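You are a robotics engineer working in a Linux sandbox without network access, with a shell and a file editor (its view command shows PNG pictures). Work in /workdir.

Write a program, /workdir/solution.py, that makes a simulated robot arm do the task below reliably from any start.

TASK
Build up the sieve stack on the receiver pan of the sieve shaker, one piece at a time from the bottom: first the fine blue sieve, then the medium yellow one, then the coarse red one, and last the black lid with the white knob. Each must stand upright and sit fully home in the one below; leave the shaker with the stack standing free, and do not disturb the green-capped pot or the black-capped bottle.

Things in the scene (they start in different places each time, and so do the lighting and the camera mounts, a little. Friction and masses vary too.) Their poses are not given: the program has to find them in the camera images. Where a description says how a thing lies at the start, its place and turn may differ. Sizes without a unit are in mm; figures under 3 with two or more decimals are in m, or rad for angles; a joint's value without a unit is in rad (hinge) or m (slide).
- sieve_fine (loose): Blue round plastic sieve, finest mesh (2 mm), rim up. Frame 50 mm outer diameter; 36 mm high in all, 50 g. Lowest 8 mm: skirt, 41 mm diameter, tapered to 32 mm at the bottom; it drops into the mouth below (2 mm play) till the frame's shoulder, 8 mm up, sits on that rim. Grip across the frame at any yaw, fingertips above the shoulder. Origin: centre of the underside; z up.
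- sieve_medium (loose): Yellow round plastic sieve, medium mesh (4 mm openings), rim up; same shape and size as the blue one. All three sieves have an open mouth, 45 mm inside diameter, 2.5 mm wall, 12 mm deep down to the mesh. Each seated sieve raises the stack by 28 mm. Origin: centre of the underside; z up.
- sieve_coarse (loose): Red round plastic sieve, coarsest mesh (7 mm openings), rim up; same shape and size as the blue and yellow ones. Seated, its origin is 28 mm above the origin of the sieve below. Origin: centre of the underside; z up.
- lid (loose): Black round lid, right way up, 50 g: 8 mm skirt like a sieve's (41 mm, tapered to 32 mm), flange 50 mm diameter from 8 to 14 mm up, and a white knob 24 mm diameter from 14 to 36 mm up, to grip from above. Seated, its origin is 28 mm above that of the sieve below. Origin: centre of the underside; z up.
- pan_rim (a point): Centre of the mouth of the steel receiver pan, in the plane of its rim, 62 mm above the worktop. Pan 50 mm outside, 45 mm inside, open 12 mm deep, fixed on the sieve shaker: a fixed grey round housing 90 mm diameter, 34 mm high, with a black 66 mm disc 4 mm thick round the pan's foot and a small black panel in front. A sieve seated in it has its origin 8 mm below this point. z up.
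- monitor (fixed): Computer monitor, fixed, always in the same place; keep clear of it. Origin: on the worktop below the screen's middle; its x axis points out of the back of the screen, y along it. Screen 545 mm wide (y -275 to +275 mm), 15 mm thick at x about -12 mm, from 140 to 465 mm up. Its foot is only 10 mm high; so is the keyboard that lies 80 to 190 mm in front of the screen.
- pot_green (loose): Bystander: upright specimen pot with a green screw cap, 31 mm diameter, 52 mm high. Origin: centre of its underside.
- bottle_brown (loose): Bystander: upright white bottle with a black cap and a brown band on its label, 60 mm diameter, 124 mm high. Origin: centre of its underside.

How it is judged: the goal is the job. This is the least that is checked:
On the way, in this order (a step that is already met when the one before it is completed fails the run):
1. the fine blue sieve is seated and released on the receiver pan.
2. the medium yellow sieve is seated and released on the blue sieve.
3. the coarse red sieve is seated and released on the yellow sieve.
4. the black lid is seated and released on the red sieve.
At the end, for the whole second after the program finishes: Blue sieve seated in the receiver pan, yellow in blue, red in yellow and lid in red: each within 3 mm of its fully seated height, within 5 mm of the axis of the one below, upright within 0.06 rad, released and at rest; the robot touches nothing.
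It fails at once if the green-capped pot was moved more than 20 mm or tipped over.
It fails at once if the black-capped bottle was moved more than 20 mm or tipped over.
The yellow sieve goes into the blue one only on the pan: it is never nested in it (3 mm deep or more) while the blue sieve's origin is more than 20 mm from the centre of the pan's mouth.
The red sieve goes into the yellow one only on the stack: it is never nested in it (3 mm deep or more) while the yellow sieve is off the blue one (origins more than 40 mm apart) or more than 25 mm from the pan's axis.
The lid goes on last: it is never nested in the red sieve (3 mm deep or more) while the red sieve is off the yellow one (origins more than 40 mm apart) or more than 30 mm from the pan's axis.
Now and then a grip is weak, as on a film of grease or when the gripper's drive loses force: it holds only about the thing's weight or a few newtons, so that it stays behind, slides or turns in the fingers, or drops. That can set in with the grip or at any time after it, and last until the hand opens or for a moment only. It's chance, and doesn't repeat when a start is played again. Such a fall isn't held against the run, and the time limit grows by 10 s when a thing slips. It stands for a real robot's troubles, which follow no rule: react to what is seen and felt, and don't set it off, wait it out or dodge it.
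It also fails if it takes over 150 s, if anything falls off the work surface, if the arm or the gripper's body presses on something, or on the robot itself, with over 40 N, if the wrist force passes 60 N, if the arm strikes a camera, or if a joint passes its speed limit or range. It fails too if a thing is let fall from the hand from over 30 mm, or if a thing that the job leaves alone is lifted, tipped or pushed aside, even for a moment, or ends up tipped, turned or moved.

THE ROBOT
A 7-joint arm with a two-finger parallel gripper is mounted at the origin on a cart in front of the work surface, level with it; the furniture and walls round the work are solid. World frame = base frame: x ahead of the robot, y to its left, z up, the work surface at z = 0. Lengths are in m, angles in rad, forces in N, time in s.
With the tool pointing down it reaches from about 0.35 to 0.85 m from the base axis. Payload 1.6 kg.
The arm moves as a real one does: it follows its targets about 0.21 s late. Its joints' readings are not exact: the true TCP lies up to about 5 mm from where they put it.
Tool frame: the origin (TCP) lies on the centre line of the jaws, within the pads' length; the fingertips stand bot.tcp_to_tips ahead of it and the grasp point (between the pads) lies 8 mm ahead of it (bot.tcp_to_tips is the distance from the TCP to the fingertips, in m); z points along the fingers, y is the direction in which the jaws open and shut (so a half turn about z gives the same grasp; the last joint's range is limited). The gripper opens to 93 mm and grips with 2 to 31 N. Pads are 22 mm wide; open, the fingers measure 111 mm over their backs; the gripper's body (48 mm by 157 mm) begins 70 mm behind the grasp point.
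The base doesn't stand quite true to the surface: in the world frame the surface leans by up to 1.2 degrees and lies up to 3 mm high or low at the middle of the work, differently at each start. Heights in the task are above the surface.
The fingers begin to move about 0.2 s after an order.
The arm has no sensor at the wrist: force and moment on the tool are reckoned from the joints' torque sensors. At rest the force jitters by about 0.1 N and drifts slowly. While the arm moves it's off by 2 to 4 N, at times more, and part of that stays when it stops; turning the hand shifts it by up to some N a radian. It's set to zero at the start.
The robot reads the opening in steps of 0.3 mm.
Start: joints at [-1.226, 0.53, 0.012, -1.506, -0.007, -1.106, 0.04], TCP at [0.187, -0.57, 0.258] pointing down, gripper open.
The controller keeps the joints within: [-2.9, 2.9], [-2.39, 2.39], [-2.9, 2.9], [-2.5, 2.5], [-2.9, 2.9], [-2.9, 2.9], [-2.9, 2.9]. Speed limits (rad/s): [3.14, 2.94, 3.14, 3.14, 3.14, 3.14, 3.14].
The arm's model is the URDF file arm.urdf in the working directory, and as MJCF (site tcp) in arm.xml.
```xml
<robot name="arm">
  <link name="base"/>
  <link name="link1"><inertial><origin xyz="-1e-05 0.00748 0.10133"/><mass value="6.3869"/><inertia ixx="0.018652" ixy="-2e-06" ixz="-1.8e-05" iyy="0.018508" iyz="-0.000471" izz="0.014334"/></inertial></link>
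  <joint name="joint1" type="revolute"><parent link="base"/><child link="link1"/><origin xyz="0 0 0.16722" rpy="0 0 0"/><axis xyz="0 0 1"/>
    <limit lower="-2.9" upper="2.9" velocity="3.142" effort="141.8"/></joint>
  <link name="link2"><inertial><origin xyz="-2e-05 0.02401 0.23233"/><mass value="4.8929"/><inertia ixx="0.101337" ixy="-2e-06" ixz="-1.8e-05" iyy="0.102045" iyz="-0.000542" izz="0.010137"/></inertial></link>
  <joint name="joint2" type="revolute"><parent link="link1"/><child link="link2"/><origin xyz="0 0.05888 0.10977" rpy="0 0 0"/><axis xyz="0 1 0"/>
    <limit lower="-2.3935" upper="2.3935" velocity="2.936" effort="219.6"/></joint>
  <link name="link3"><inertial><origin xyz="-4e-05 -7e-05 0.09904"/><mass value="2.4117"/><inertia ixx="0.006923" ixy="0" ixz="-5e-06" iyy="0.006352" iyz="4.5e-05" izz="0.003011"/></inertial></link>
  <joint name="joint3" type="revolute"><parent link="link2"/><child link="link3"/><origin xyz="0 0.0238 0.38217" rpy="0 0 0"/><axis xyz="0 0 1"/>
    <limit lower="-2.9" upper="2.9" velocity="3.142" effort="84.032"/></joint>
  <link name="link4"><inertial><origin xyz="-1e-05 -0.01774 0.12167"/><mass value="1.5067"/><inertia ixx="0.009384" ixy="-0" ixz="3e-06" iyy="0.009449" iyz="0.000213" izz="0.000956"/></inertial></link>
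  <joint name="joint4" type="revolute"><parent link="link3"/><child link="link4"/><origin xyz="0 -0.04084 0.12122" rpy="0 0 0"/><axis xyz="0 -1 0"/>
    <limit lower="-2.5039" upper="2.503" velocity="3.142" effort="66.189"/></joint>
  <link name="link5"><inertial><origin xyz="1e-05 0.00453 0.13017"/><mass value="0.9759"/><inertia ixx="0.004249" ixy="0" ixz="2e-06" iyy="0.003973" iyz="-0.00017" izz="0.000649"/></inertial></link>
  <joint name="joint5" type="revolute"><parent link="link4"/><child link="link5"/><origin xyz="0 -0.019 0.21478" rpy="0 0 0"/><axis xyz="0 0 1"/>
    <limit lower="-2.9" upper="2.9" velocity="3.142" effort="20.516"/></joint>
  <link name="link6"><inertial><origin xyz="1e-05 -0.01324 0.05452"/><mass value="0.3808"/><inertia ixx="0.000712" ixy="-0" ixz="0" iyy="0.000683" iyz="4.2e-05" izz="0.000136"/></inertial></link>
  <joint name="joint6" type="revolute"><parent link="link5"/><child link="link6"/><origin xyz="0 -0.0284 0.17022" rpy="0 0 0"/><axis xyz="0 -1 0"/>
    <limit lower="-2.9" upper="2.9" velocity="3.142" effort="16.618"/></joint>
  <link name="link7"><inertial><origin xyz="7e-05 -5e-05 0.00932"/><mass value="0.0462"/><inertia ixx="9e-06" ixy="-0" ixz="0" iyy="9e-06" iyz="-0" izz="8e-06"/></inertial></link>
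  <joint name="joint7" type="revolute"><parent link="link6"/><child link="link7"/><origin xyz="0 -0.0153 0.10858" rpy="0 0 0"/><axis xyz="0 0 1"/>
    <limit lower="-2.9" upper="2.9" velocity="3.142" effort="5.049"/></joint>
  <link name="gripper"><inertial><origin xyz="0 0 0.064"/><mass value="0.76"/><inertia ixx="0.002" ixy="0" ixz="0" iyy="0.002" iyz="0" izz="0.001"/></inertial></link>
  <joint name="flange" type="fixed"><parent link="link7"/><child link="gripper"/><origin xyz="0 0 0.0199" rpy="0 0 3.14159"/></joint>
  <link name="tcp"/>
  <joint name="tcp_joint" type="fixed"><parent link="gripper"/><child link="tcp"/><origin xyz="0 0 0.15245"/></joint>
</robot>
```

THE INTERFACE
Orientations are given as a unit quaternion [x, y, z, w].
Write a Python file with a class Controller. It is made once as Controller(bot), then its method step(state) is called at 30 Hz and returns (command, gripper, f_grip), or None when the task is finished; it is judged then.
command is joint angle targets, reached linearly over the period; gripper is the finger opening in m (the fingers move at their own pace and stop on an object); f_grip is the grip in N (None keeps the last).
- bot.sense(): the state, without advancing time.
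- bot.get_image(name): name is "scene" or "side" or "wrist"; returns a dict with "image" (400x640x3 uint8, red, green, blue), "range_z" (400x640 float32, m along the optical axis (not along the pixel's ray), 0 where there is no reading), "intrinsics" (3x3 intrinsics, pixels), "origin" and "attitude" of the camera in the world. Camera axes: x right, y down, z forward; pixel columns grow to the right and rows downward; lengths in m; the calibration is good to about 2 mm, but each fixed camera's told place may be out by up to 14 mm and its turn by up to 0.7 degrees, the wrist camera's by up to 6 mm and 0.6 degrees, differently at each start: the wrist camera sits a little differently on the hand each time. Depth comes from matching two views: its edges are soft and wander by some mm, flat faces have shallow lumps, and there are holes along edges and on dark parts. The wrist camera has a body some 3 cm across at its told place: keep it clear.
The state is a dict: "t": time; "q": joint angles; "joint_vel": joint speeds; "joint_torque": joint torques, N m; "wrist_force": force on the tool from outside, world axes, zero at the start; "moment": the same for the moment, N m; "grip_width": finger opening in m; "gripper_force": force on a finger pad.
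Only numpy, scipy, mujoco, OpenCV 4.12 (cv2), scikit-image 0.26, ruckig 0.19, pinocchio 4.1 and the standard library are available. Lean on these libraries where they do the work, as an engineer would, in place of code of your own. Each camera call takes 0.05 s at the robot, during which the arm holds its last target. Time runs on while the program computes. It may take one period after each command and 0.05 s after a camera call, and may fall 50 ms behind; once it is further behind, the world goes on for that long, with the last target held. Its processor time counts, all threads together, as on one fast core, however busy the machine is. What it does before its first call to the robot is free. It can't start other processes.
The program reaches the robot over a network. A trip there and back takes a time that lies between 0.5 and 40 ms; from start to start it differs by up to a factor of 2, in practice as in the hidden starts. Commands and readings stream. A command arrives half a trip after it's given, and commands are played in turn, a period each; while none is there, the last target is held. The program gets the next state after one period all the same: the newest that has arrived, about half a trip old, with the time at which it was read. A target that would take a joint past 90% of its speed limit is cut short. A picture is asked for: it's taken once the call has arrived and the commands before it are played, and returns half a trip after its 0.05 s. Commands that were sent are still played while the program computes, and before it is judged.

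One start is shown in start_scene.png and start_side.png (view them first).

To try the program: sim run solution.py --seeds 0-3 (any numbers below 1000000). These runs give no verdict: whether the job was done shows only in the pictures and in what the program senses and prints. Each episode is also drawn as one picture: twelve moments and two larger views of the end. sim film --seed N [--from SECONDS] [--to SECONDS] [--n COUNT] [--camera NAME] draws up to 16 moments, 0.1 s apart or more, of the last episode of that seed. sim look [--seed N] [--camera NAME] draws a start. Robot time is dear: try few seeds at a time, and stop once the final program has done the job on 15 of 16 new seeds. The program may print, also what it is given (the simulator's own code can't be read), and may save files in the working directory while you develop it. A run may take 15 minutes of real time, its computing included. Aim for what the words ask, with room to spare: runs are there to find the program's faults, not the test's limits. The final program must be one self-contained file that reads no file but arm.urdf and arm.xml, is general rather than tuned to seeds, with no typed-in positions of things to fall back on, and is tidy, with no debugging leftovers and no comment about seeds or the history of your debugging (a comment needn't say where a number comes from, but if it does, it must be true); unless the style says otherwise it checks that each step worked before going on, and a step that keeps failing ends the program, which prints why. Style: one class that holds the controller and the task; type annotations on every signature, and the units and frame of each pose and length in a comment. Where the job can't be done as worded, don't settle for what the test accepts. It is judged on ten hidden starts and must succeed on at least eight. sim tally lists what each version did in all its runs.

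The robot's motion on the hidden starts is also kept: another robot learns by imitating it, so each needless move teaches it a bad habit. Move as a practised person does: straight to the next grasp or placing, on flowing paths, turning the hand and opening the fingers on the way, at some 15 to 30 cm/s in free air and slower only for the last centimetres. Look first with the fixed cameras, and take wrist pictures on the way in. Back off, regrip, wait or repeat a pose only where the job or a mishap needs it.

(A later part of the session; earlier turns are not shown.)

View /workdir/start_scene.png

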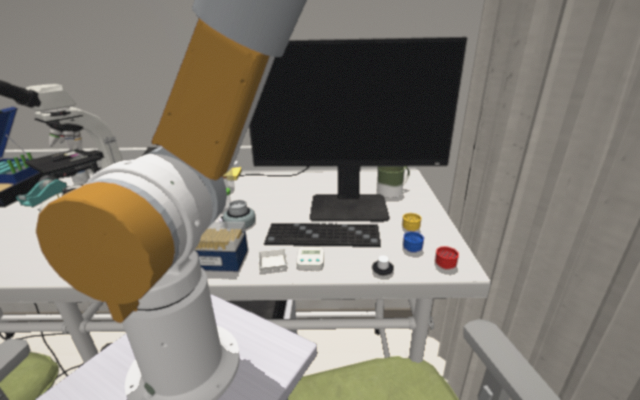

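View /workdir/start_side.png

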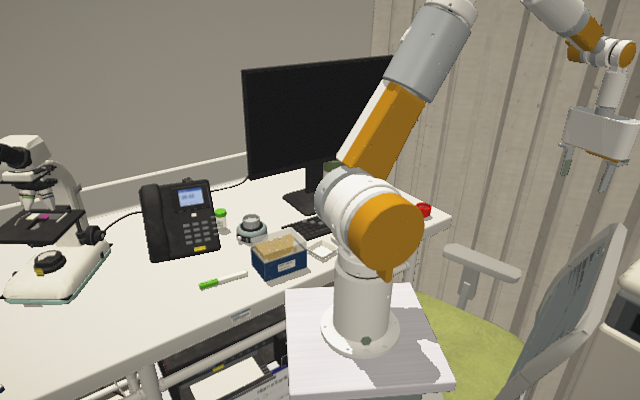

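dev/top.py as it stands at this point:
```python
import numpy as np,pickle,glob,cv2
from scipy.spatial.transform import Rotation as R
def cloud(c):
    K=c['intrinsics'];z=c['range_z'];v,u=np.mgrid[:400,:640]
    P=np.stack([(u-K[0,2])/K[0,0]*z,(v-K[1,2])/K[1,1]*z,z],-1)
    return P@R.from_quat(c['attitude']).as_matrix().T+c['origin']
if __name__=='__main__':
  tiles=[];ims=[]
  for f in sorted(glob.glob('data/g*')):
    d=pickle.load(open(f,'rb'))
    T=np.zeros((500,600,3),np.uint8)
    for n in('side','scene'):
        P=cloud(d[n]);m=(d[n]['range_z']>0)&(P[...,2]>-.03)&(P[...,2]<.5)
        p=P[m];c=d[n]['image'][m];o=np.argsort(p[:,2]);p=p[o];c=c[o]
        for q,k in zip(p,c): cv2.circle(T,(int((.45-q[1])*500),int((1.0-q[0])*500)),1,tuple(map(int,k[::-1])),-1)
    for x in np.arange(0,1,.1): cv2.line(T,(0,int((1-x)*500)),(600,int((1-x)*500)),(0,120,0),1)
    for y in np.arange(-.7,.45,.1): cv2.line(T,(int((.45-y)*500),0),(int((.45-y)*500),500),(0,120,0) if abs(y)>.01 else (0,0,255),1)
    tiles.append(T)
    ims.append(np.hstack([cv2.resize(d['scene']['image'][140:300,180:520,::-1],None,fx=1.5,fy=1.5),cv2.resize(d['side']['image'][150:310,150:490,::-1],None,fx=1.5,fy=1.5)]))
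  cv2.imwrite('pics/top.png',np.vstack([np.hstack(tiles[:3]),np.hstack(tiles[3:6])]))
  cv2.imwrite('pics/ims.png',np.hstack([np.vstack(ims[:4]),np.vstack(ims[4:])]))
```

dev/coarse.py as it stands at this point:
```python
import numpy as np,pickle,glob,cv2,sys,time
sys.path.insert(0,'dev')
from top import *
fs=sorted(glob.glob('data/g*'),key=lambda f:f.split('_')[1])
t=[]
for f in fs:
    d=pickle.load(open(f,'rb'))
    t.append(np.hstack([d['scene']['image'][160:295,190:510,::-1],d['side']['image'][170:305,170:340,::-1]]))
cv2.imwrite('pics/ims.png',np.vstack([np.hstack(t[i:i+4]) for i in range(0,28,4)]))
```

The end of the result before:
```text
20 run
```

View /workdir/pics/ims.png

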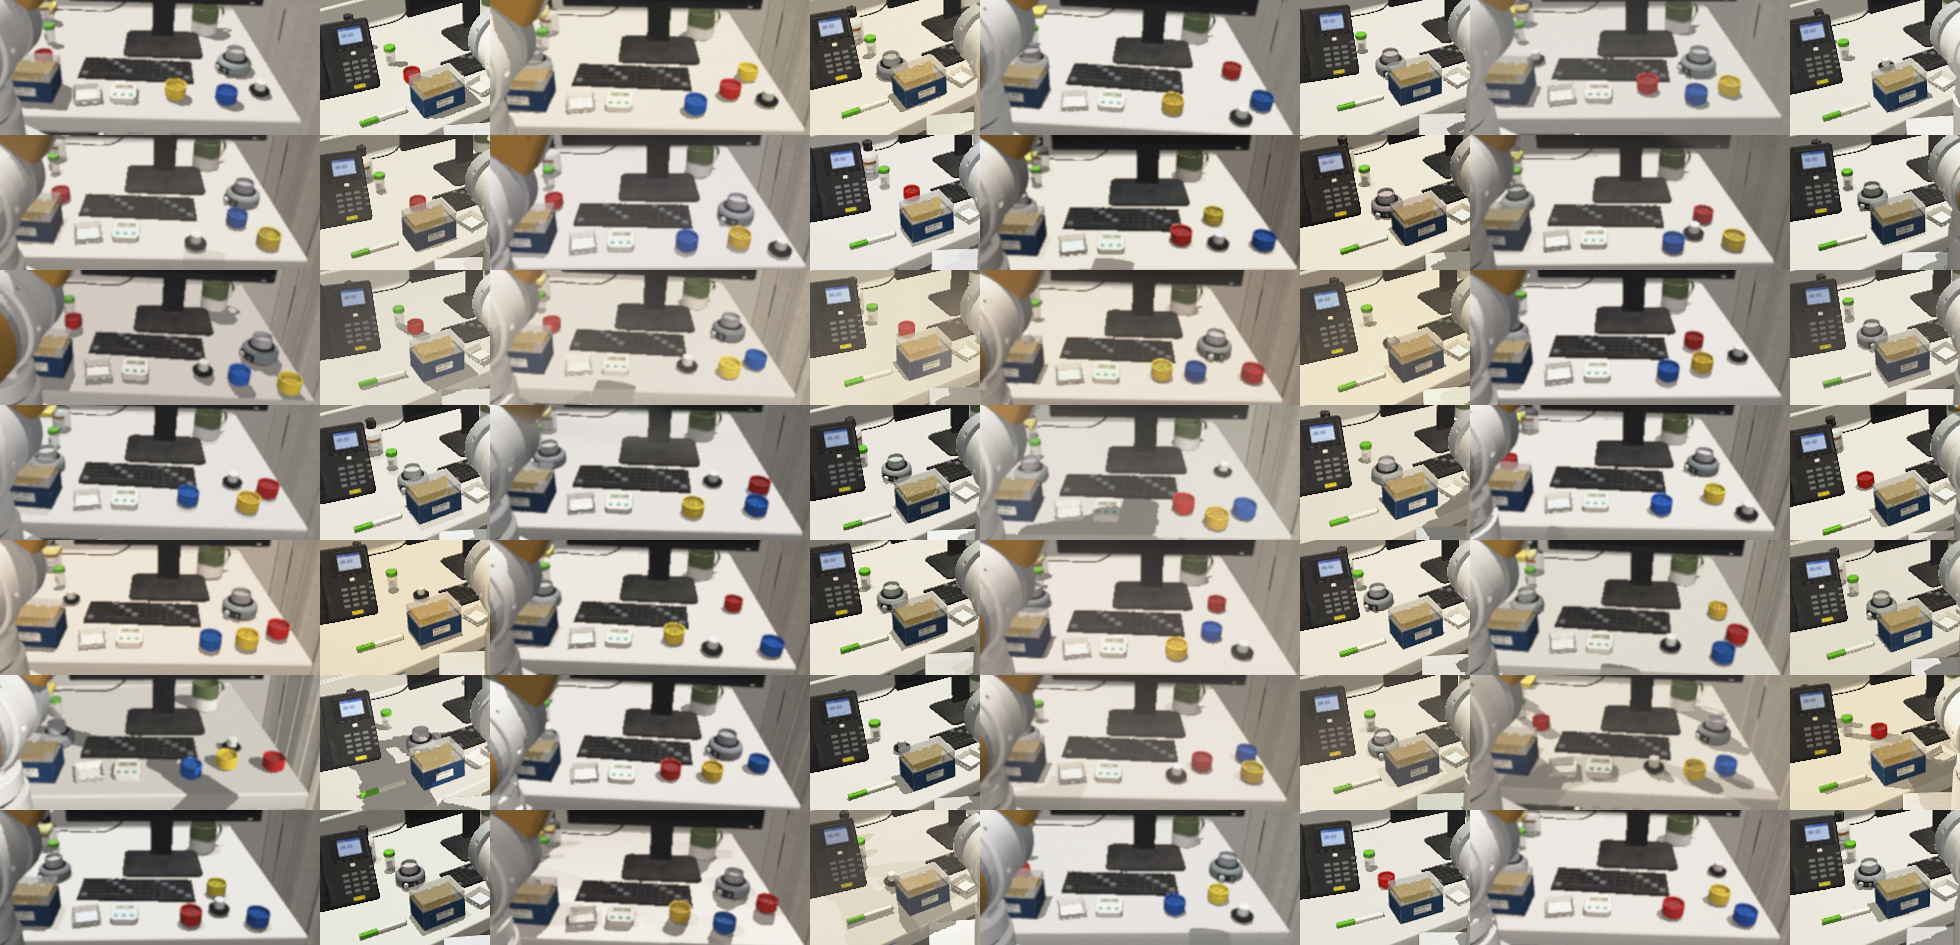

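```bash
cd /workdir; cat > dev/coarse.py <<'E'
import numpy as np,pickle,glob,cv2,sys,time
sys.path.insert(0,'dev')
from top import *
fs=sorted(glob.glob('data/g*'),key=lambda f:f.split('_')[1])
CELL=.004;LO=np.array([-.1,-.8]);SH=(275,350)
def view(c):
    P=cloud(c);z=c['range_z']
    rough=cv2.morphologyEx(z,cv2.MORPH_GRADIENT,np.ones((3,3),np.uint8))>.04*z
    r=np.hypot(P[...,0],P[...,1]);ok=(z>0)&(r>.28)&(r<.9)&(P[...,0]>0)&(P[...,2]>-.05)
    p=P[ok];col=c['image'][ok].astype(np.float32);rough=rough[ok]
    A=np.c_[p[:,:2],np.ones(len(p))][::7];zz=p[::7,2];w=np.array([0,0,np.median(zz[abs(zz)<.04])])
    lit=col[::7].sum(1)>np.median(col[::7][abs(zz)<.04].sum(1))*.8
    for tol in(.02,.01,.006,.004,.003):
        k=(abs(zz-A@w)<tol)&lit;w=np.linalg.lstsq(A[k],zz[k],rcond=None)[0]
    white=np.median(col[::7][k],0);black=np.percentile(c['image'][::4,::4].reshape(-1,3),2,axis=0)
    col=np.clip((col-black*.8)/(white-black*.8),0,2).astype(np.float32)
    h=p[:,2]-p[:,:2]@w[:2]-w[2]
    return p,h,cv2.cvtColor(col[None],cv2.COLOR_RGB2HSV)[0],rough
def ring(a,b):
    n=int(b/CELL)+1;r=np.hypot(*np.mgrid[-n:n+1,-n:n+1])*CELL;k=((r>=a)&(r<b)).astype(np.float32);return k/k.sum()
def score(p,h,hsv,name):
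    H,S,V=hsv.T
    ij=((p[:,:2]-LO)/CELL).astype(int);ins=(ij>=0).all(1)&(ij<SH).all(1)
    B=lambda a,b:(h>a)&(h<b)
    if name in'byr':
        hue={'b':220,'y':48,'r':358}[name];col=(abs((H-hue+180)%360-180)<18)&(S>.45)&(V>.2)
        T=[(col&B(.008,.045),0,.027,1),(col&B(.004,1),.04,.06,-2),(B(.055,.12),0,.022,-1)]
    elif name=='s':
        n=S<.35
        T=[(n&B(.046,.07),0,.027,1),(n&B(.012,.042),.027,.048,1),(B(.048,.13),.036,.052,-1),(B(.075,.13),0,.03,-1.5),(B(-1,.008),0,.04,-1),(B(.02,.042),.056,.068,-.5)]
    else:
        T=[((S<.3)&(V>.45)&B(.02,.043),0,.014,1),((V<.45)&B(.003,.022),.012,.027,1),(B(.024,.12),.022,.036,-1),(B(.008,.024),.034,.046,-1),(B(.048,.12),0,.02,-1),((S>.5)&(V>.3)&B(.01,.05),0,.025,-1)]
    s=np.zeros(SH,np.float32)
    for m,a,b,w in T:
        g=np.zeros(SH,np.float32);m=m&ins;g[ij[m,0],ij[m,1]]=1
        g=cv2.morphologyEx(g,cv2.MORPH_CLOSE,np.ones((2,2),np.uint8)) if 0 else g
        s+=w*cv2.filter2D(g,-1,ring(a,b))
    out=[]
    for _ in range(2):
        i=np.unravel_index(s.argmax(),SH);out.append((LO+(np.array(i)+.5)*CELL,s[i]));cv2.circle(s,(int(i[1]),int(i[0])),12,-1,-1)
    return out
for n,f in enumerate(fs):
    d=pickle.load(open(f,'rb'));t=time.time()
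    for cam in('scene','side'):
        p,h,hsv,rough=view(d[cam]);s=f'{n:2d} {cam:5s}'
        for o in'byrsl':
            a,b=score(p,h,hsv,o);s+=f' |{o} {a[0][0]:.2f} {a[0][1]:5.2f} {a[1]:.2f}/{b[1]:.2f}'
        print(s)
print(time.time()-t)
E
python dev/coarse.py
```

```text
 0 scene |b 0.44 -0.23 0.83/0.00 |y 0.39 -0.12 0.65/0.15 |r 0.35  0.25 0.21/0.00 |s 0.59 -0.20 1.15/0.70 |l 0.51 -0.29 1.16/0.53
 0 side  |b 0.47 -0.25 0.05/0.05 |y 0.29  0.39 0.18/0.00 |r 0.37  0.26 0.47/0.00 |s 0.42  0.10 0.46/0.31 |l 0.54 -0.28 0.79/0.43
 1 scene |b 0.41 -0.18 0.86/0.04 |y 0.61 -0.25 0.75/0.00 |r 0.51 -0.23 0.79/0.00 |s 0.47 -0.03 0.81/0.75 |l 0.53 -0.31 1.22/0.50
 1 side  |b 0.20  0.23 0.04/0.00 |y 0.60 -0.25 0.46/0.15 |r 0.51 -0.25 0.25/0.00 |s 0.35  0.24 0.87/0.48 |l 0.52 -0.32 0.80/0.45
 2 scene |b 0.53 -0.31 0.71/0.02 |y 0.40 -0.15 0.79/0.34 |r 0.62 -0.21 0.73/0.00 |s 0.45  0.00 0.70/0.70 |l 0.45 -0.28 1.24/0.46
 2 side  |b 0.52 -0.31 0.42/0.02 |y 0.28  0.38 0.17/0.00 |r 0.61 -0.25 0.01/0.01 |s 0.35  0.24 0.79/0.58 |l 0.45 -0.29 0.62/0.38
 3 scene |b 0.42 -0.23 0.81/0.00 |y 0.49 -0.29 0.84/0.00 |r 0.41 -0.12 0.71/0.00 |s 0.56 -0.20 1.18/0.78 |l 0.39  0.20 0.73/0.51
 3 side  |b 0.21  0.25 0.05/0.00 |y 0.49 -0.27 0.43/0.17 |r 0.13 -0.35 0.00/0.00 |s 0.39  0.11 0.34/0.29 |l 0.38  0.21 0.56/0.48
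 4 scene |b 0.51 -0.23 0.71/0.00 |y 0.47 -0.31 0.86/0.00 |r 0.37  0.21 0.48/0.00 |s 0.62 -0.21 1.19/0.80 |l 0.38 -0.17 1.31/0.53
 4 side  |b 0.52 -0.24 0.21/0.00 |y 0.47 -0.31 0.50/0.17 |r 0.38  0.20 0.40/0.00 |s 0.41  0.09 0.27/0.20 |l 0.39  0.07 0.47/0.36
 5 scene |b 0.40 -0.15 0.82/0.00 |y 0.47 -0.25 0.82/0.00 |r 0.39  0.22 0.59/0.00 |s 0.58 -0.21 1.31/0.79 |l 0.49 -0.33 1.34/0.44
 5 side  |b 0.27  0.57 0.00/0.00 |y 0.47 -0.26 0.58/0.15 |r 0.41  0.22 0.49/0.04 |s 0.58 -0.22 0.56/0.37 |l 0.49 -0.34 0.69/0.50
 6 scene |b 0.51 -0.32 0.76/0.00 |y 0.56 -0.19 0.71/0.07 |r 0.44 -0.15 0.71/0.00 |s 0.48 -0.05 0.75/0.75 |l 0.47 -0.23 1.11/0.54
 6 side  |b 0.51 -0.32 0.54/0.00 |y 0.27  0.38 0.17/0.00 |r 0.65 -0.19 0.00/0.00 |s 0.35  0.27 0.93/0.31 |l 0.39  0.07 0.45/0.38
 7 scene |b 0.40 -0.19 0.77/0.00 |y 0.47 -0.31 0.83/0.02 |r 0.55 -0.22 0.72/0.00 |s 0.38  0.25 0.76/0.70 |l 0.47 -0.22 1.03/0.48
 7 side  |b 0.16  0.23 0.03/0.00 |y 0.49 -0.30 0.51/0.17 |r 0.54 -0.23 0.01/0.01 |s 0.39  0.26 0.93/0.45 |l 0.61  0.12 0.43/0.39
 8 scene |b 0.43 -0.24 0.82/0.01 |y 0.46 -0.34 0.82/0.00 |r 0.42  0.23 0.59/0.00 |s 0.57 -0.25 1.26/0.82 |l 0.41 -0.16 1.24/0.45
 8 side  |b 0.27  0.08 0.03/0.00 |y 0.49 -0.33 0.47/0.15 |r 0.43  0.25 0.61/0.00 |s 0.42  0.09 0.54/0.30 |l 0.57  0.10 0.43/0.39
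 9 scene |b 0.53 -0.29 0.77/0.00 |y 0.46 -0.25 0.87/0.00 |r 0.40  0.22 0.50/0.00 |s 0.65 -0.20 1.08/0.74 |l 0.43 -0.16 1.22/0.46
 9 side  |b 0.53 -0.28 0.49/0.00 |y 0.47 -0.26 0.16/0.14 |r 0.40  0.24 0.54/0.00 |s 0.41  0.11 0.46/0.28 |l 0.56  0.10 0.42/0.38
10 scene |b 0.45 -0.21 0.76/0.00 |y 0.42 -0.14 0.66/0.00 |r 0.52 -0.33 0.80/0.00 |s 0.59 -0.21 1.17/0.77 |l 0.55 -0.22 0.52/0.41
10 side  |b 0.25 -0.60 0.00/0.00 |y 0.27  0.36 0.12/0.00 |r 0.50 -0.34 0.45/0.01 |s 0.40  0.07 0.41/0.28 |l 0.54  0.06 0.45/0.40
11 scene |b 0.40 -0.17 0.81/0.00 |y 0.47 -0.22 0.79/0.00 |r 0.56 -0.18 0.72/0.00 |s 0.42  0.06 0.71/0.70 |l 0.55 -0.29 1.18/0.49
11 side  |b 0.68  0.25 0.00/0.00 |y 0.48 -0.22 0.23/0.17 |r 0.23  0.44 0.00/0.00 |s 0.37  0.28 1.11/0.41 |l 0.57 -0.27 0.67/0.49
12 scene |b 0.41 -0.15 0.79/0.03 |y 0.46 -0.27 0.77/0.13 |r 0.54 -0.30 0.84/0.00 |s 0.42  0.05 0.78/0.72 |l 0.54 -0.21 1.11/0.48
12 side  |b 0.20  0.25 0.07/0.00 |y 0.46 -0.27 0.52/0.18 |r 0.54 -0.29 0.45/0.00 |s 0.35  0.23 0.77/0.45 |l 0.38  0.08 0.43/0.35
13 scene |b 0.48 -0.30 0.83/0.01 |y 0.40 -0.18 0.84/0.00 |r 0.57 -0.29 0.72/0.00 |s 0.41  0.25 0.97/0.82 |l 0.54 -0.18 1.14/0.48
13 side  |b 0.48 -0.28 0.49/0.04 |y 0.27  0.39 0.16/0.00 |r 0.57 -0.27 0.49/0.00 |s 0.41  0.27 1.13/0.47 |l 0.56  0.11 0.39/0.38
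14 scene |b 0.49 -0.29 0.81/0.00 |y 0.42 -0.24 0.82/0.00 |r 0.43 -0.16 0.76/0.00 |s 0.43  0.05 0.81/0.80 |l 0.65 -0.19 0.94/0.46
14 side  |b 0.50 -0.30 0.28/0.01 |y 0.28  0.38 0.14/0.00 |r 0.66  0.30 0.00/0.00 |s 0.38  0.24 0.91/0.59 |l 0.53  0.09 0.46/0.40
15 scene |b 0.39 -0.17 0.77/0.01 |y 0.50 -0.26 0.75/0.00 |r 0.37  0.26 0.29/0.00 |s 0.64 -0.20 1.07/0.75 |l 0.47 -0.35 1.21/0.49
15 side  |b 0.20  0.25 0.02/0.01 |y 0.51 -0.25 0.52/0.14 |r 0.37  0.28 0.76/0.00 |s 0.40  0.11 0.46/0.30 |l 0.48 -0.33 0.90/0.49
16 scene |b 0.41 -0.18 0.80/0.02 |y 0.46 -0.25 0.83/0.00 |r 0.53 -0.30 0.69/0.02 |s 0.60 -0.19 1.11/0.81 |l 0.41  0.22 0.90/0.46
16 side  |b 0.21  0.25 0.02/0.00 |y 0.45 -0.27 0.46/0.19 |r 0.52 -0.31 0.48/0.00 |s 0.39  0.09 0.43/0.37 |l 0.40  0.21 0.85/0.49
17 scene |b 0.49 -0.33 0.75/0.00 |y 0.41 -0.13 0.69/0.09 |r 0.63 -0.21 0.77/0.00 |s 0.46  0.00 0.80/0.75 |l 0.43 -0.22 1.30/0.49
17 side  |b 0.49 -0.34 0.47/0.03 |y 0.28  0.37 0.15/0.00 |r 0.62 -0.22 0.04/0.00 |s 0.39  0.25 1.08/0.45 |l 0.39  0.07 0.44/0.37
18 scene |b 0.51 -0.21 0.73/0.00 |y 0.40 -0.16 0.79/0.00 |r 0.65 -0.18 0.63/0.00 |s 0.42  0.06 0.77/0.76 |l 0.48 -0.29 1.22/0.48
18 side  |b 0.18  0.25 0.04/0.00 |y 0.27  0.38 0.13/0.00 |r 0.22  0.45 0.00/0.00 |s 0.40  0.30 1.07/0.52 |l 0.47 -0.27 0.73/0.43
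19 scene |b 0.44 -0.27 0.88/0.01 |y 0.61 -0.20 0.66/0.15 |r 0.53 -0.28 0.78/0.00 |s 0.36  0.25 0.77/0.77 |l 0.41 -0.16 1.17/0.47
19 side  |b 0.47 -0.29 0.13/0.02 |y 0.28  0.39 0.16/0.00 |r 0.57 -0.28 0.20/0.00 |s 0.38  0.25 0.94/0.45 |l 0.54  0.09 0.43/0.37
20 scene |b 0.41 -0.17 0.80/0.08 |y 0.48 -0.23 0.72/0.15 |r 0.52 -0.33 0.77/0.00 |s 0.38  0.21 0.80/0.70 |l 0.56 -0.22 0.91/0.46
20 side  |b 0.21  0.25 0.02/0.00 |y 0.29  0.38 0.14/0.00 |r 0.54 -0.31 0.49/0.00 |s 0.39  0.23 0.80/0.44 |l 0.63  0.13 0.43/0.35
21 scene |b 0.55 -0.29 0.80/0.05 |y 0.45 -0.21 0.81/0.00 |r 0.40 -0.12 0.74/0.00 |s 0.58 -0.19 1.22/0.72 |l 0.53  0.07 0.44/0.43
21 side  |b 0.53 -0.29 0.46/0.00 |y 0.26  0.37 0.17/0.00 |r 0.65  0.30 0.00/0.00 |s 0.39  0.09 0.51/0.31 |l 0.36  0.24 0.69/0.46
22 scene |b 0.57 -0.29 0.66/0.00 |y 0.49 -0.31 0.79/0.00 |r 0.47 -0.20 0.79/0.00 |s 0.42  0.03 0.79/0.77 |l 0.40 -0.16 1.17/0.48
22 side  |b 0.58 -0.29 0.45/0.00 |y 0.50 -0.32 0.57/0.12 |r 0.67  0.29 0.00/0.00 |s 0.35  0.26 0.87/0.51 |l 0.57  0.09 0.42/0.40
23 scene |b 0.49 -0.27 0.71/0.00 |y 0.43 -0.22 0.80/0.25 |r 0.41  0.23 0.61/0.00 |s 0.64 -0.20 1.14/0.78 |l 0.41 -0.13 1.24/0.53
23 side  |b 0.51 -0.28 0.30/0.02 |y 0.27  0.38 0.13/0.01 |r 0.42  0.23 0.63/0.00 |s 0.41  0.09 0.47/0.27 |l 0.54  0.09 0.43/0.39
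24 scene |b 0.45 -0.28 0.78/0.00 |y 0.53 -0.17 0.71/0.00 |r 0.39 -0.15 0.81/0.00 |s 0.41  0.26 1.06/0.77 |l 0.46 -0.19 1.17/0.49
24 side  |b 0.47 -0.30 0.56/0.00 |y 0.28  0.37 0.15/0.00 |r 0.27 -0.59 0.00/0.00 |s 0.42  0.25 1.18/0.21 |l 0.39  0.07 0.49/0.39
25 scene |b 0.42 -0.25 0.80/0.04 |y 0.41 -0.15 0.72/0.01 |r 0.56 -0.31 0.70/0.00 |s 0.60 -0.21 1.15/0.76 |l 0.37  0.09 0.46/0.42
25 side  |b 0.43 -0.24 0.38/0.00 |y 0.28  0.38 0.16/0.00 |r 0.56 -0.29 0.47/0.02 |s 0.40  0.11 0.36/0.25 |l 0.33  0.27 0.66/0.49
26 scene |b 0.41 -0.14 0.77/0.00 |y 0.50 -0.22 0.77/0.00 |r 0.35  0.26 0.06/0.00 |s 0.64 -0.20 1.12/0.69 |l 0.45 -0.28 1.22/0.49
26 side  |b 0.19  0.25 0.05/0.00 |y 0.50 -0.24 0.25/0.15 |r 0.35  0.27 0.58/0.00 |s 0.41  0.10 0.41/0.35 |l 0.46 -0.29 0.90/0.42
27 scene |b 0.48 -0.31 0.82/0.05 |y 0.53 -0.24 0.74/0.00 |r 0.42 -0.17 0.84/0.00 |s 0.43  0.05 0.80/0.78 |l 0.65 -0.21 1.00/0.48
27 side  |b 0.47 -0.33 0.53/0.08 |y 0.52 -0.27 0.25/0.18 |r 0.24 -0.59 0.00/0.00 |s 0.35  0.27 0.99/0.34 |l 0.62  0.11 0.45/0.39
0.24766254425048828
```

```bash
cd /workdir; cat > dev/fing.py <<'E'
import numpy as np,pickle,glob,cv2,mujoco,sys
sys.path.insert(0,'dev')
from top import *
import matplotlib
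E
cat > dev/fing.py <<'E'
import numpy as np,pickle,glob,cv2,mujoco,sys
sys.path.insert(0,'dev')
from top import *
m=mujoco.MjModel.from_xml_path('arm.xml');dd=mujoco.MjData(m)
fs=sorted(glob.glob('data/g*'),key=lambda f:f.split('_')[1])
rows=[]
for n,f in enumerate(fs):
    d=pickle.load(open(f,'rb'));dd.qpos[:]=d['state']['q'];mujoco.mj_kinematics(m,dd)
    p=dd.site_xpos[0];Rt=dd.site_xmat[0].reshape(3,3);w=d['wrist']
    P=(cloud(w)-p)@Rt;k=(w['range_z']>0)&(np.abs(P[...,:2]).max(-1)<.08)&(P[...,2]<.04)
    Q=P[k];o=[]
    for s in(-1,1):
        F=Q[(s*Q[:,1]>.035)&(Q[:,2]>-.025)&(Q[:,2]<.008)]
        o+=[np.percentile(F[:,0],90),np.median(F[F[:,0]<np.percentile(F[:,0],90)-.005,1]),np.percentile(Q[(s*Q[:,1]>.035),2],99),len(F)/1000]
    print(n,(np.array(o)*1000).round(1))
    if n<4:
        T=np.zeros((400,1200,3),np.uint8)
        for q,c in zip(Q,w['image'][k]):
            c=tuple(min(255,int(x)*2+40) for x in c[::-1])
            cv2.circle(T,(int(100+q[0]*4000),int(280+q[2]*4000)),0,c,-1)
            cv2.circle(T,(int(500+q[1]*4000),int(280+q[2]*4000)),0,c,-1)
            if q[2]>-.03:cv2.circle(T,(int(1000+q[1]*3000),int(200+q[0]*3000)),0,c,-1)
        rows.append(np.hstack([T,w['image'][...,::-1]]))
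cv2.imwrite('pics/hand.png',np.vstack(rows))
E
python dev/fing.py
```

View /workdir/pics/hand.png

```text
0 [   5.2  -45.4   17.5 2980.     5.3   48.3   14.7 1859. ]
1 [   7.   -50.3   15.8 2894.     7.7   43.4   14.2 1593. ]
2 [   9.9  -46.    15.4 2780.    10.    47.6   12.4 1639. ]
3 [   6.2  -44.3   14.8 2653.     6.7   49.4   14.4 1773. ]
4 [  10.2  -46.2   20.5 3036.    11.2   47.8   17.  1949. ]
5 [   9.3  -44.4   12.9 2727.     9.8   49.5   12.  1660. ]
6 [  14.2  -44.5   18.6 3171.    14.    49.1   13.9 2056. ]
7 [   8.8  -47.9   14.8 2757.     9.8   45.7   12.4 1612. ]
8 [   4.5  -44.8   19.6 2990.     4.8   49.2   16.4 1989. ]
9 [   5.8  -50.1   19.6 3214.     6.4   44.2   16.7 1888. ]
10 [   8.5  -48.3   15.8 2819.     8.4   45.2   12.8 1591. ]
11 [   9.8  -43.3   14.7 2690.    10.2   49.7   12.1 1775. ]
12 [   9.4  -43.2   16.1 2646.     9.7   50.4   13.1 1753. ]
13 [  12.1  -46.3   14.1 2795.    12.2   46.6    9.9 1640. ]
14 [   7.3  -44.4   16.6 2644.     7.5   48.7   14.1 1758. ]
15 [  10.8  -51.2   12.5 2977.    11.1   42.1   10.3 1437. ]
16 [  13.4  -47.2   14.2 2832.    13.3   46.4    9.7 1596. ]
17 [   6.4  -47.4   15.2 2769.     6.6   46.3   13.1 1636. ]
18 [   7.1  -45.    13.8 2694.     6.8   48.    14.9 1620. ]
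19 [   8.4  -49.2   17.5 2910.     8.2   44.3   14.7 1668. ]
20 [   9.4  -46.3   15.6 2765.    10.2   47.8   12.4 1707. ]
21 [  11.6  -45.8   14.7 2737.    12.1   47.5   12.  1634. ]
22 [   7.   -45.5   17.6 3112.     7.8   48.4   16.8 1951. ]
23 [   8.8  -45.3   13.  2704.     8.8   47.6   13.  1609. ]
24 [  13.7  -50.8   18.2 3169.    14.4   43.3   14.3 1845. ]
25 [   6.7  -50.    15.8 2793.     7.3   43.8   15.  1605. ]
26 [   5.8  -47.5   15.8 2768.     5.2   46.1   14.9 1701. ]
27 [   9.5  -42.9   18.1 3063.    10.1   51.3   15.2 2061. ]
```

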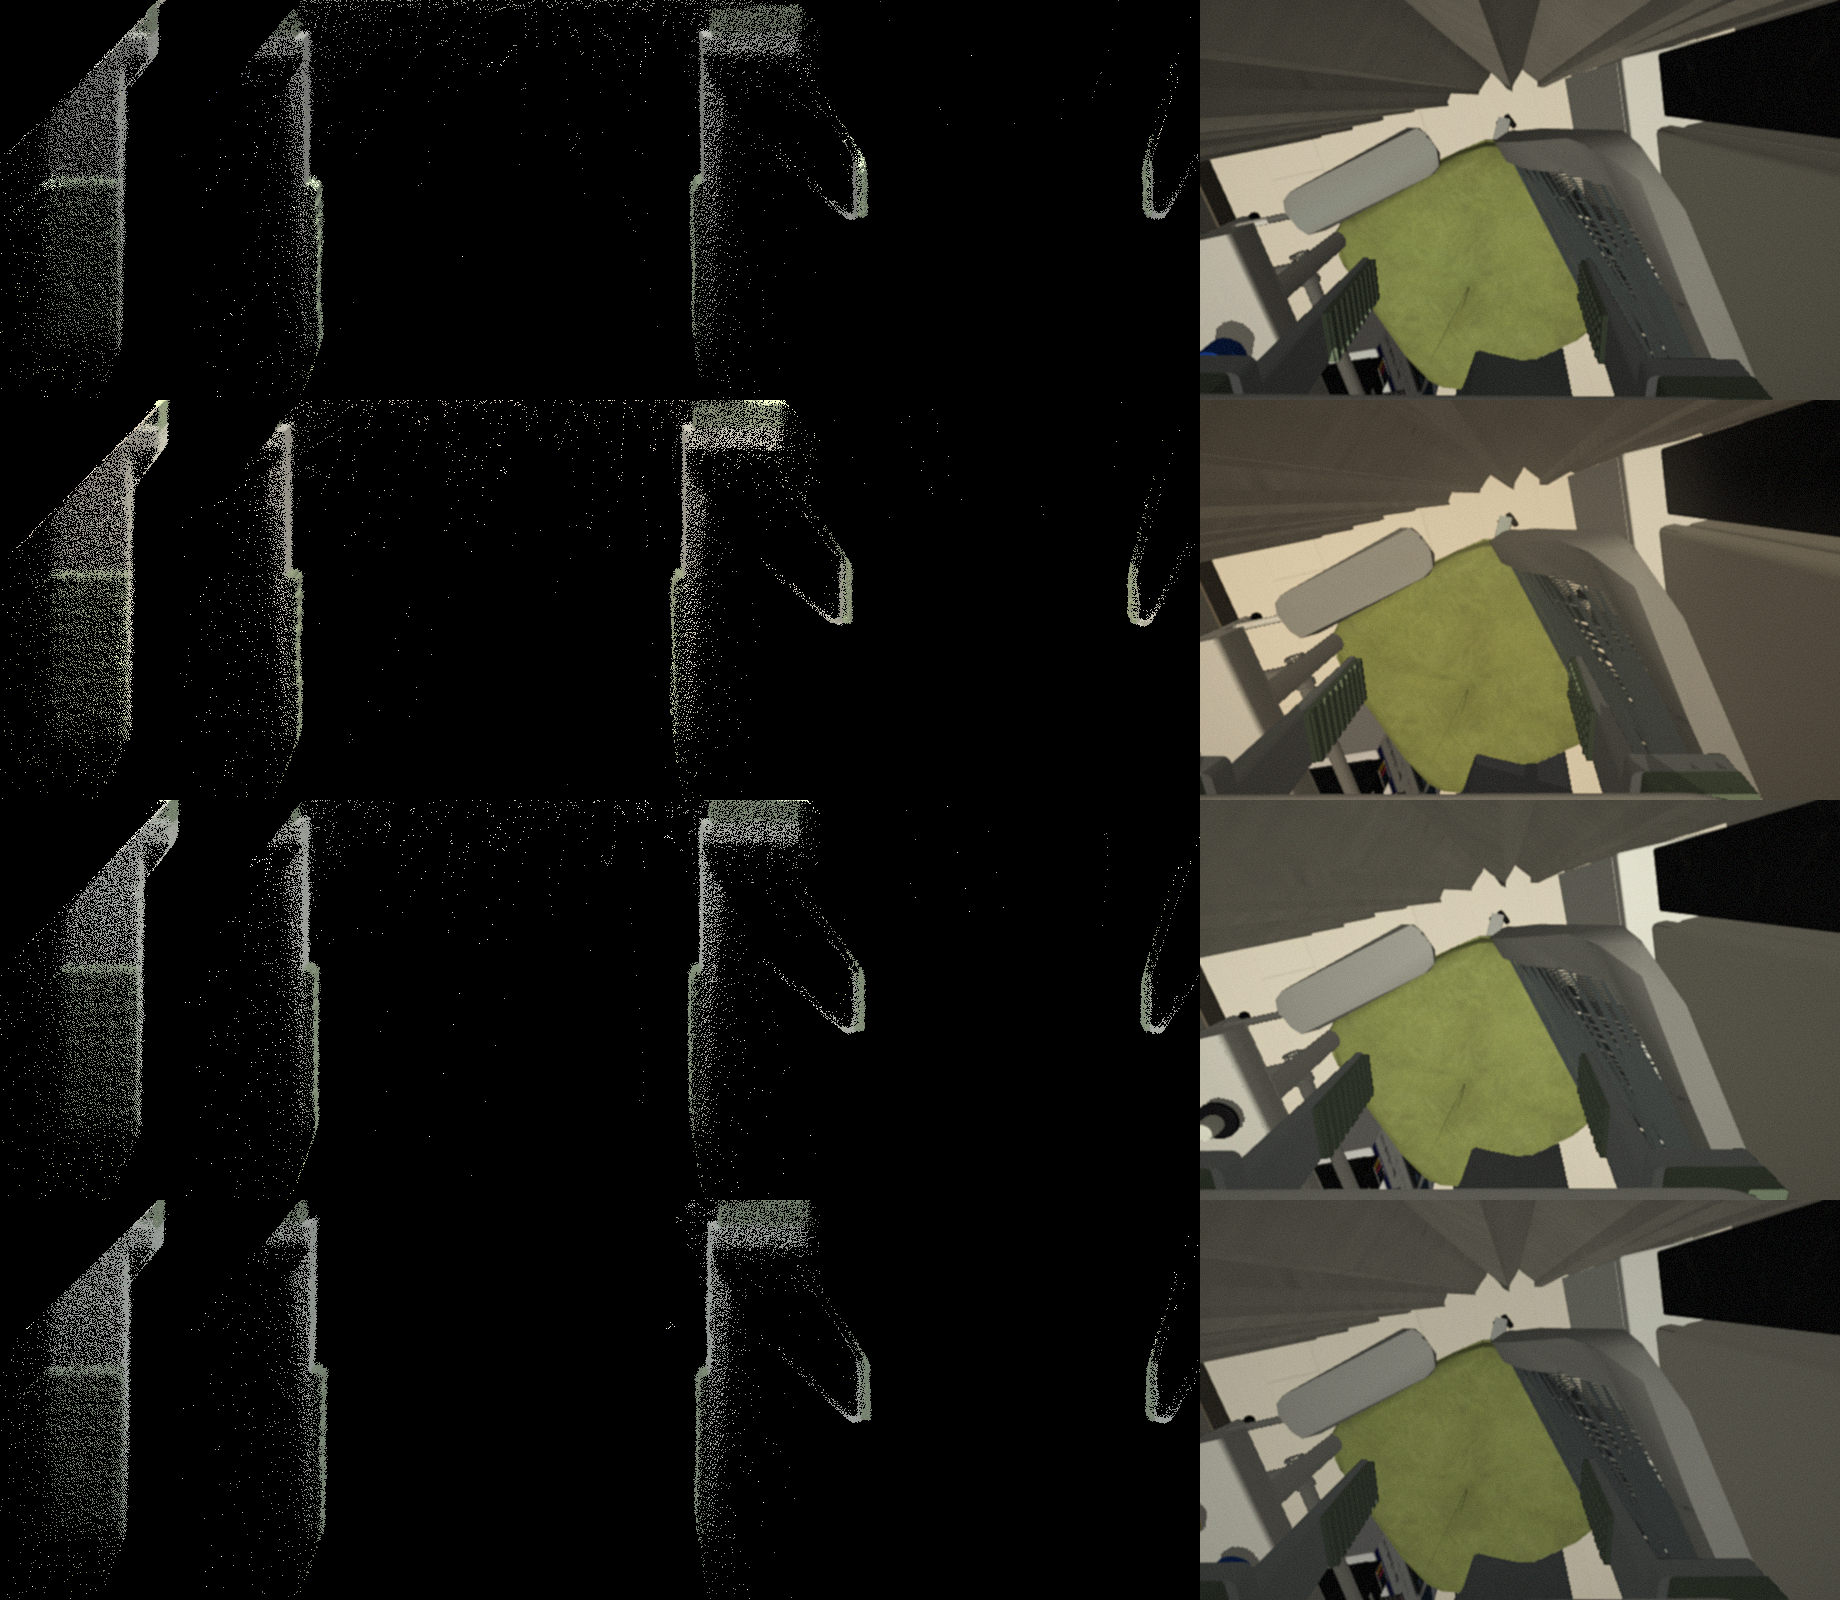

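```bash
cd /workdir; cat > dev/explore.py <<'E'
import numpy as np,pickle,mujoco,cv2,sys,time
from scipy.spatial.transform import Rotation as R
sys.path.insert(0,'/workdir/dev')
from top import cloud
src=open('/workdir/dev/coarse.py').read();exec(src[src.index('CELL='):src.index('for n,f in')])
class Controller:
    def __init__(s,bot):
        s.bot=bot;s.m=mujoco.MjModel.from_xml_path('/workdir/arm.xml');s.d=mujoco.MjData(s.m)
        s.st=bot.sense();s.q=s.st['q'].copy();s.log=[];s.pics=[];s.w=.093;s.g=s.run()
    def fk(s,q):
        s.d.qpos[:]=q;mujoco.mj_kinematics(s.m,s.d);mujoco.mj_comPos(s.m,s.d);return s.d.site_xpos[0].copy(),s.d.site_xmat[0].reshape(3,3).copy()
    def ik(s,P):
        Rt=R.from_euler('xz',[np.pi,P[3]]).as_matrix();J=np.zeros((6,7));f=[0,1,3,4,5,6]
        for _ in range(3):
            p,r=s.fk(s.q);mujoco.mj_jacSite(s.m,s.d,J[:3],J[3:],0)
            s.q[f]+=np.linalg.solve(J[:,f],np.r_[P[:3]-p,R.from_matrix(Rt@r.T).as_rotvec()])
    def go(s,P,T,shots=(),tag=''):
        P=np.array(P);P0=s.P;n=int(T*30)
        for i in range(1,n+1):
            u=i/n;s.P=P0+(P-P0)*u**3*(10-15*u+6*u*u);s.ik(s.P);yield
            if i in [int(x*n) for x in shots]: s.pic(tag+'_mv')
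    def pic(s,tag):
        t0=s.bot.sense()['t'];im=s.bot.get_image('wrist');st=s.bot.sense();s.pics.append((tag,im,st,t0))
    def wait(s,n):
        for _ in range(n):yield
    def run(s):
        p,r=s.fk(s.q);s.P=np.r_[p,np.arctan2(r[1,0],r[0,0])]
        p,h,hsv,_=view(s.bot.get_image('scene'));o={k:score(p,h,hsv,k)[0][0] for k in'byrsl'};print(o)
        for k,T in zip('lyrsb',(2.6,1.2,1.2,1.4,1.4)):
            z=.03 if k=='s' else 0
            yield from s.go([*o[k],.14+z,-2.2],T,(.6,),k);yield from s.wait(12);s.pic(k+'_hi')
            yield from s.go([*o[k],.08+z,-2.2],.6,(.8,),k);yield from s.wait(12);s.pic(k+'_lo')
            if k!='b':yield from s.go([*o[k],.14+z,-2.2],.6)
        yield from s.go([*(o['b']+[.005,.002]),.036,-2.2],.8);yield from s.wait(12);s.pic('b_at')
        s.w=.03;yield from s.wait(35);s.pic('b_grip')
        yield from s.go([*o['b'],.15,-2.2],1);yield from s.go([*o['s'],.15,-2.2],1.2);yield from s.wait(12);s.pic('hold_hi')
        yield from s.go([*o['s'],.115,-2.2],.6);yield from s.wait(12);s.pic('hold_lo')
        pickle.dump((s.log,s.pics,o),open('/workdir/data/explore.pkl','wb'))
    def step(s,st):
        s.st=st
        try:next(s.g)
        except StopIteration:return None
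        s.log.append((st,s.q.copy(),s.w));return s.q.copy(),s.w,15.
E
sim look --seed 8; python - <<'E'
E
```

View /workdir/pics/look_8.png

```text
picture: /workdir/pics/look_3.png
```

```text
The path /workdir/pics/look_8.png does not exist. Please provide a valid path.
```

View /workdir/pics/look_3.png

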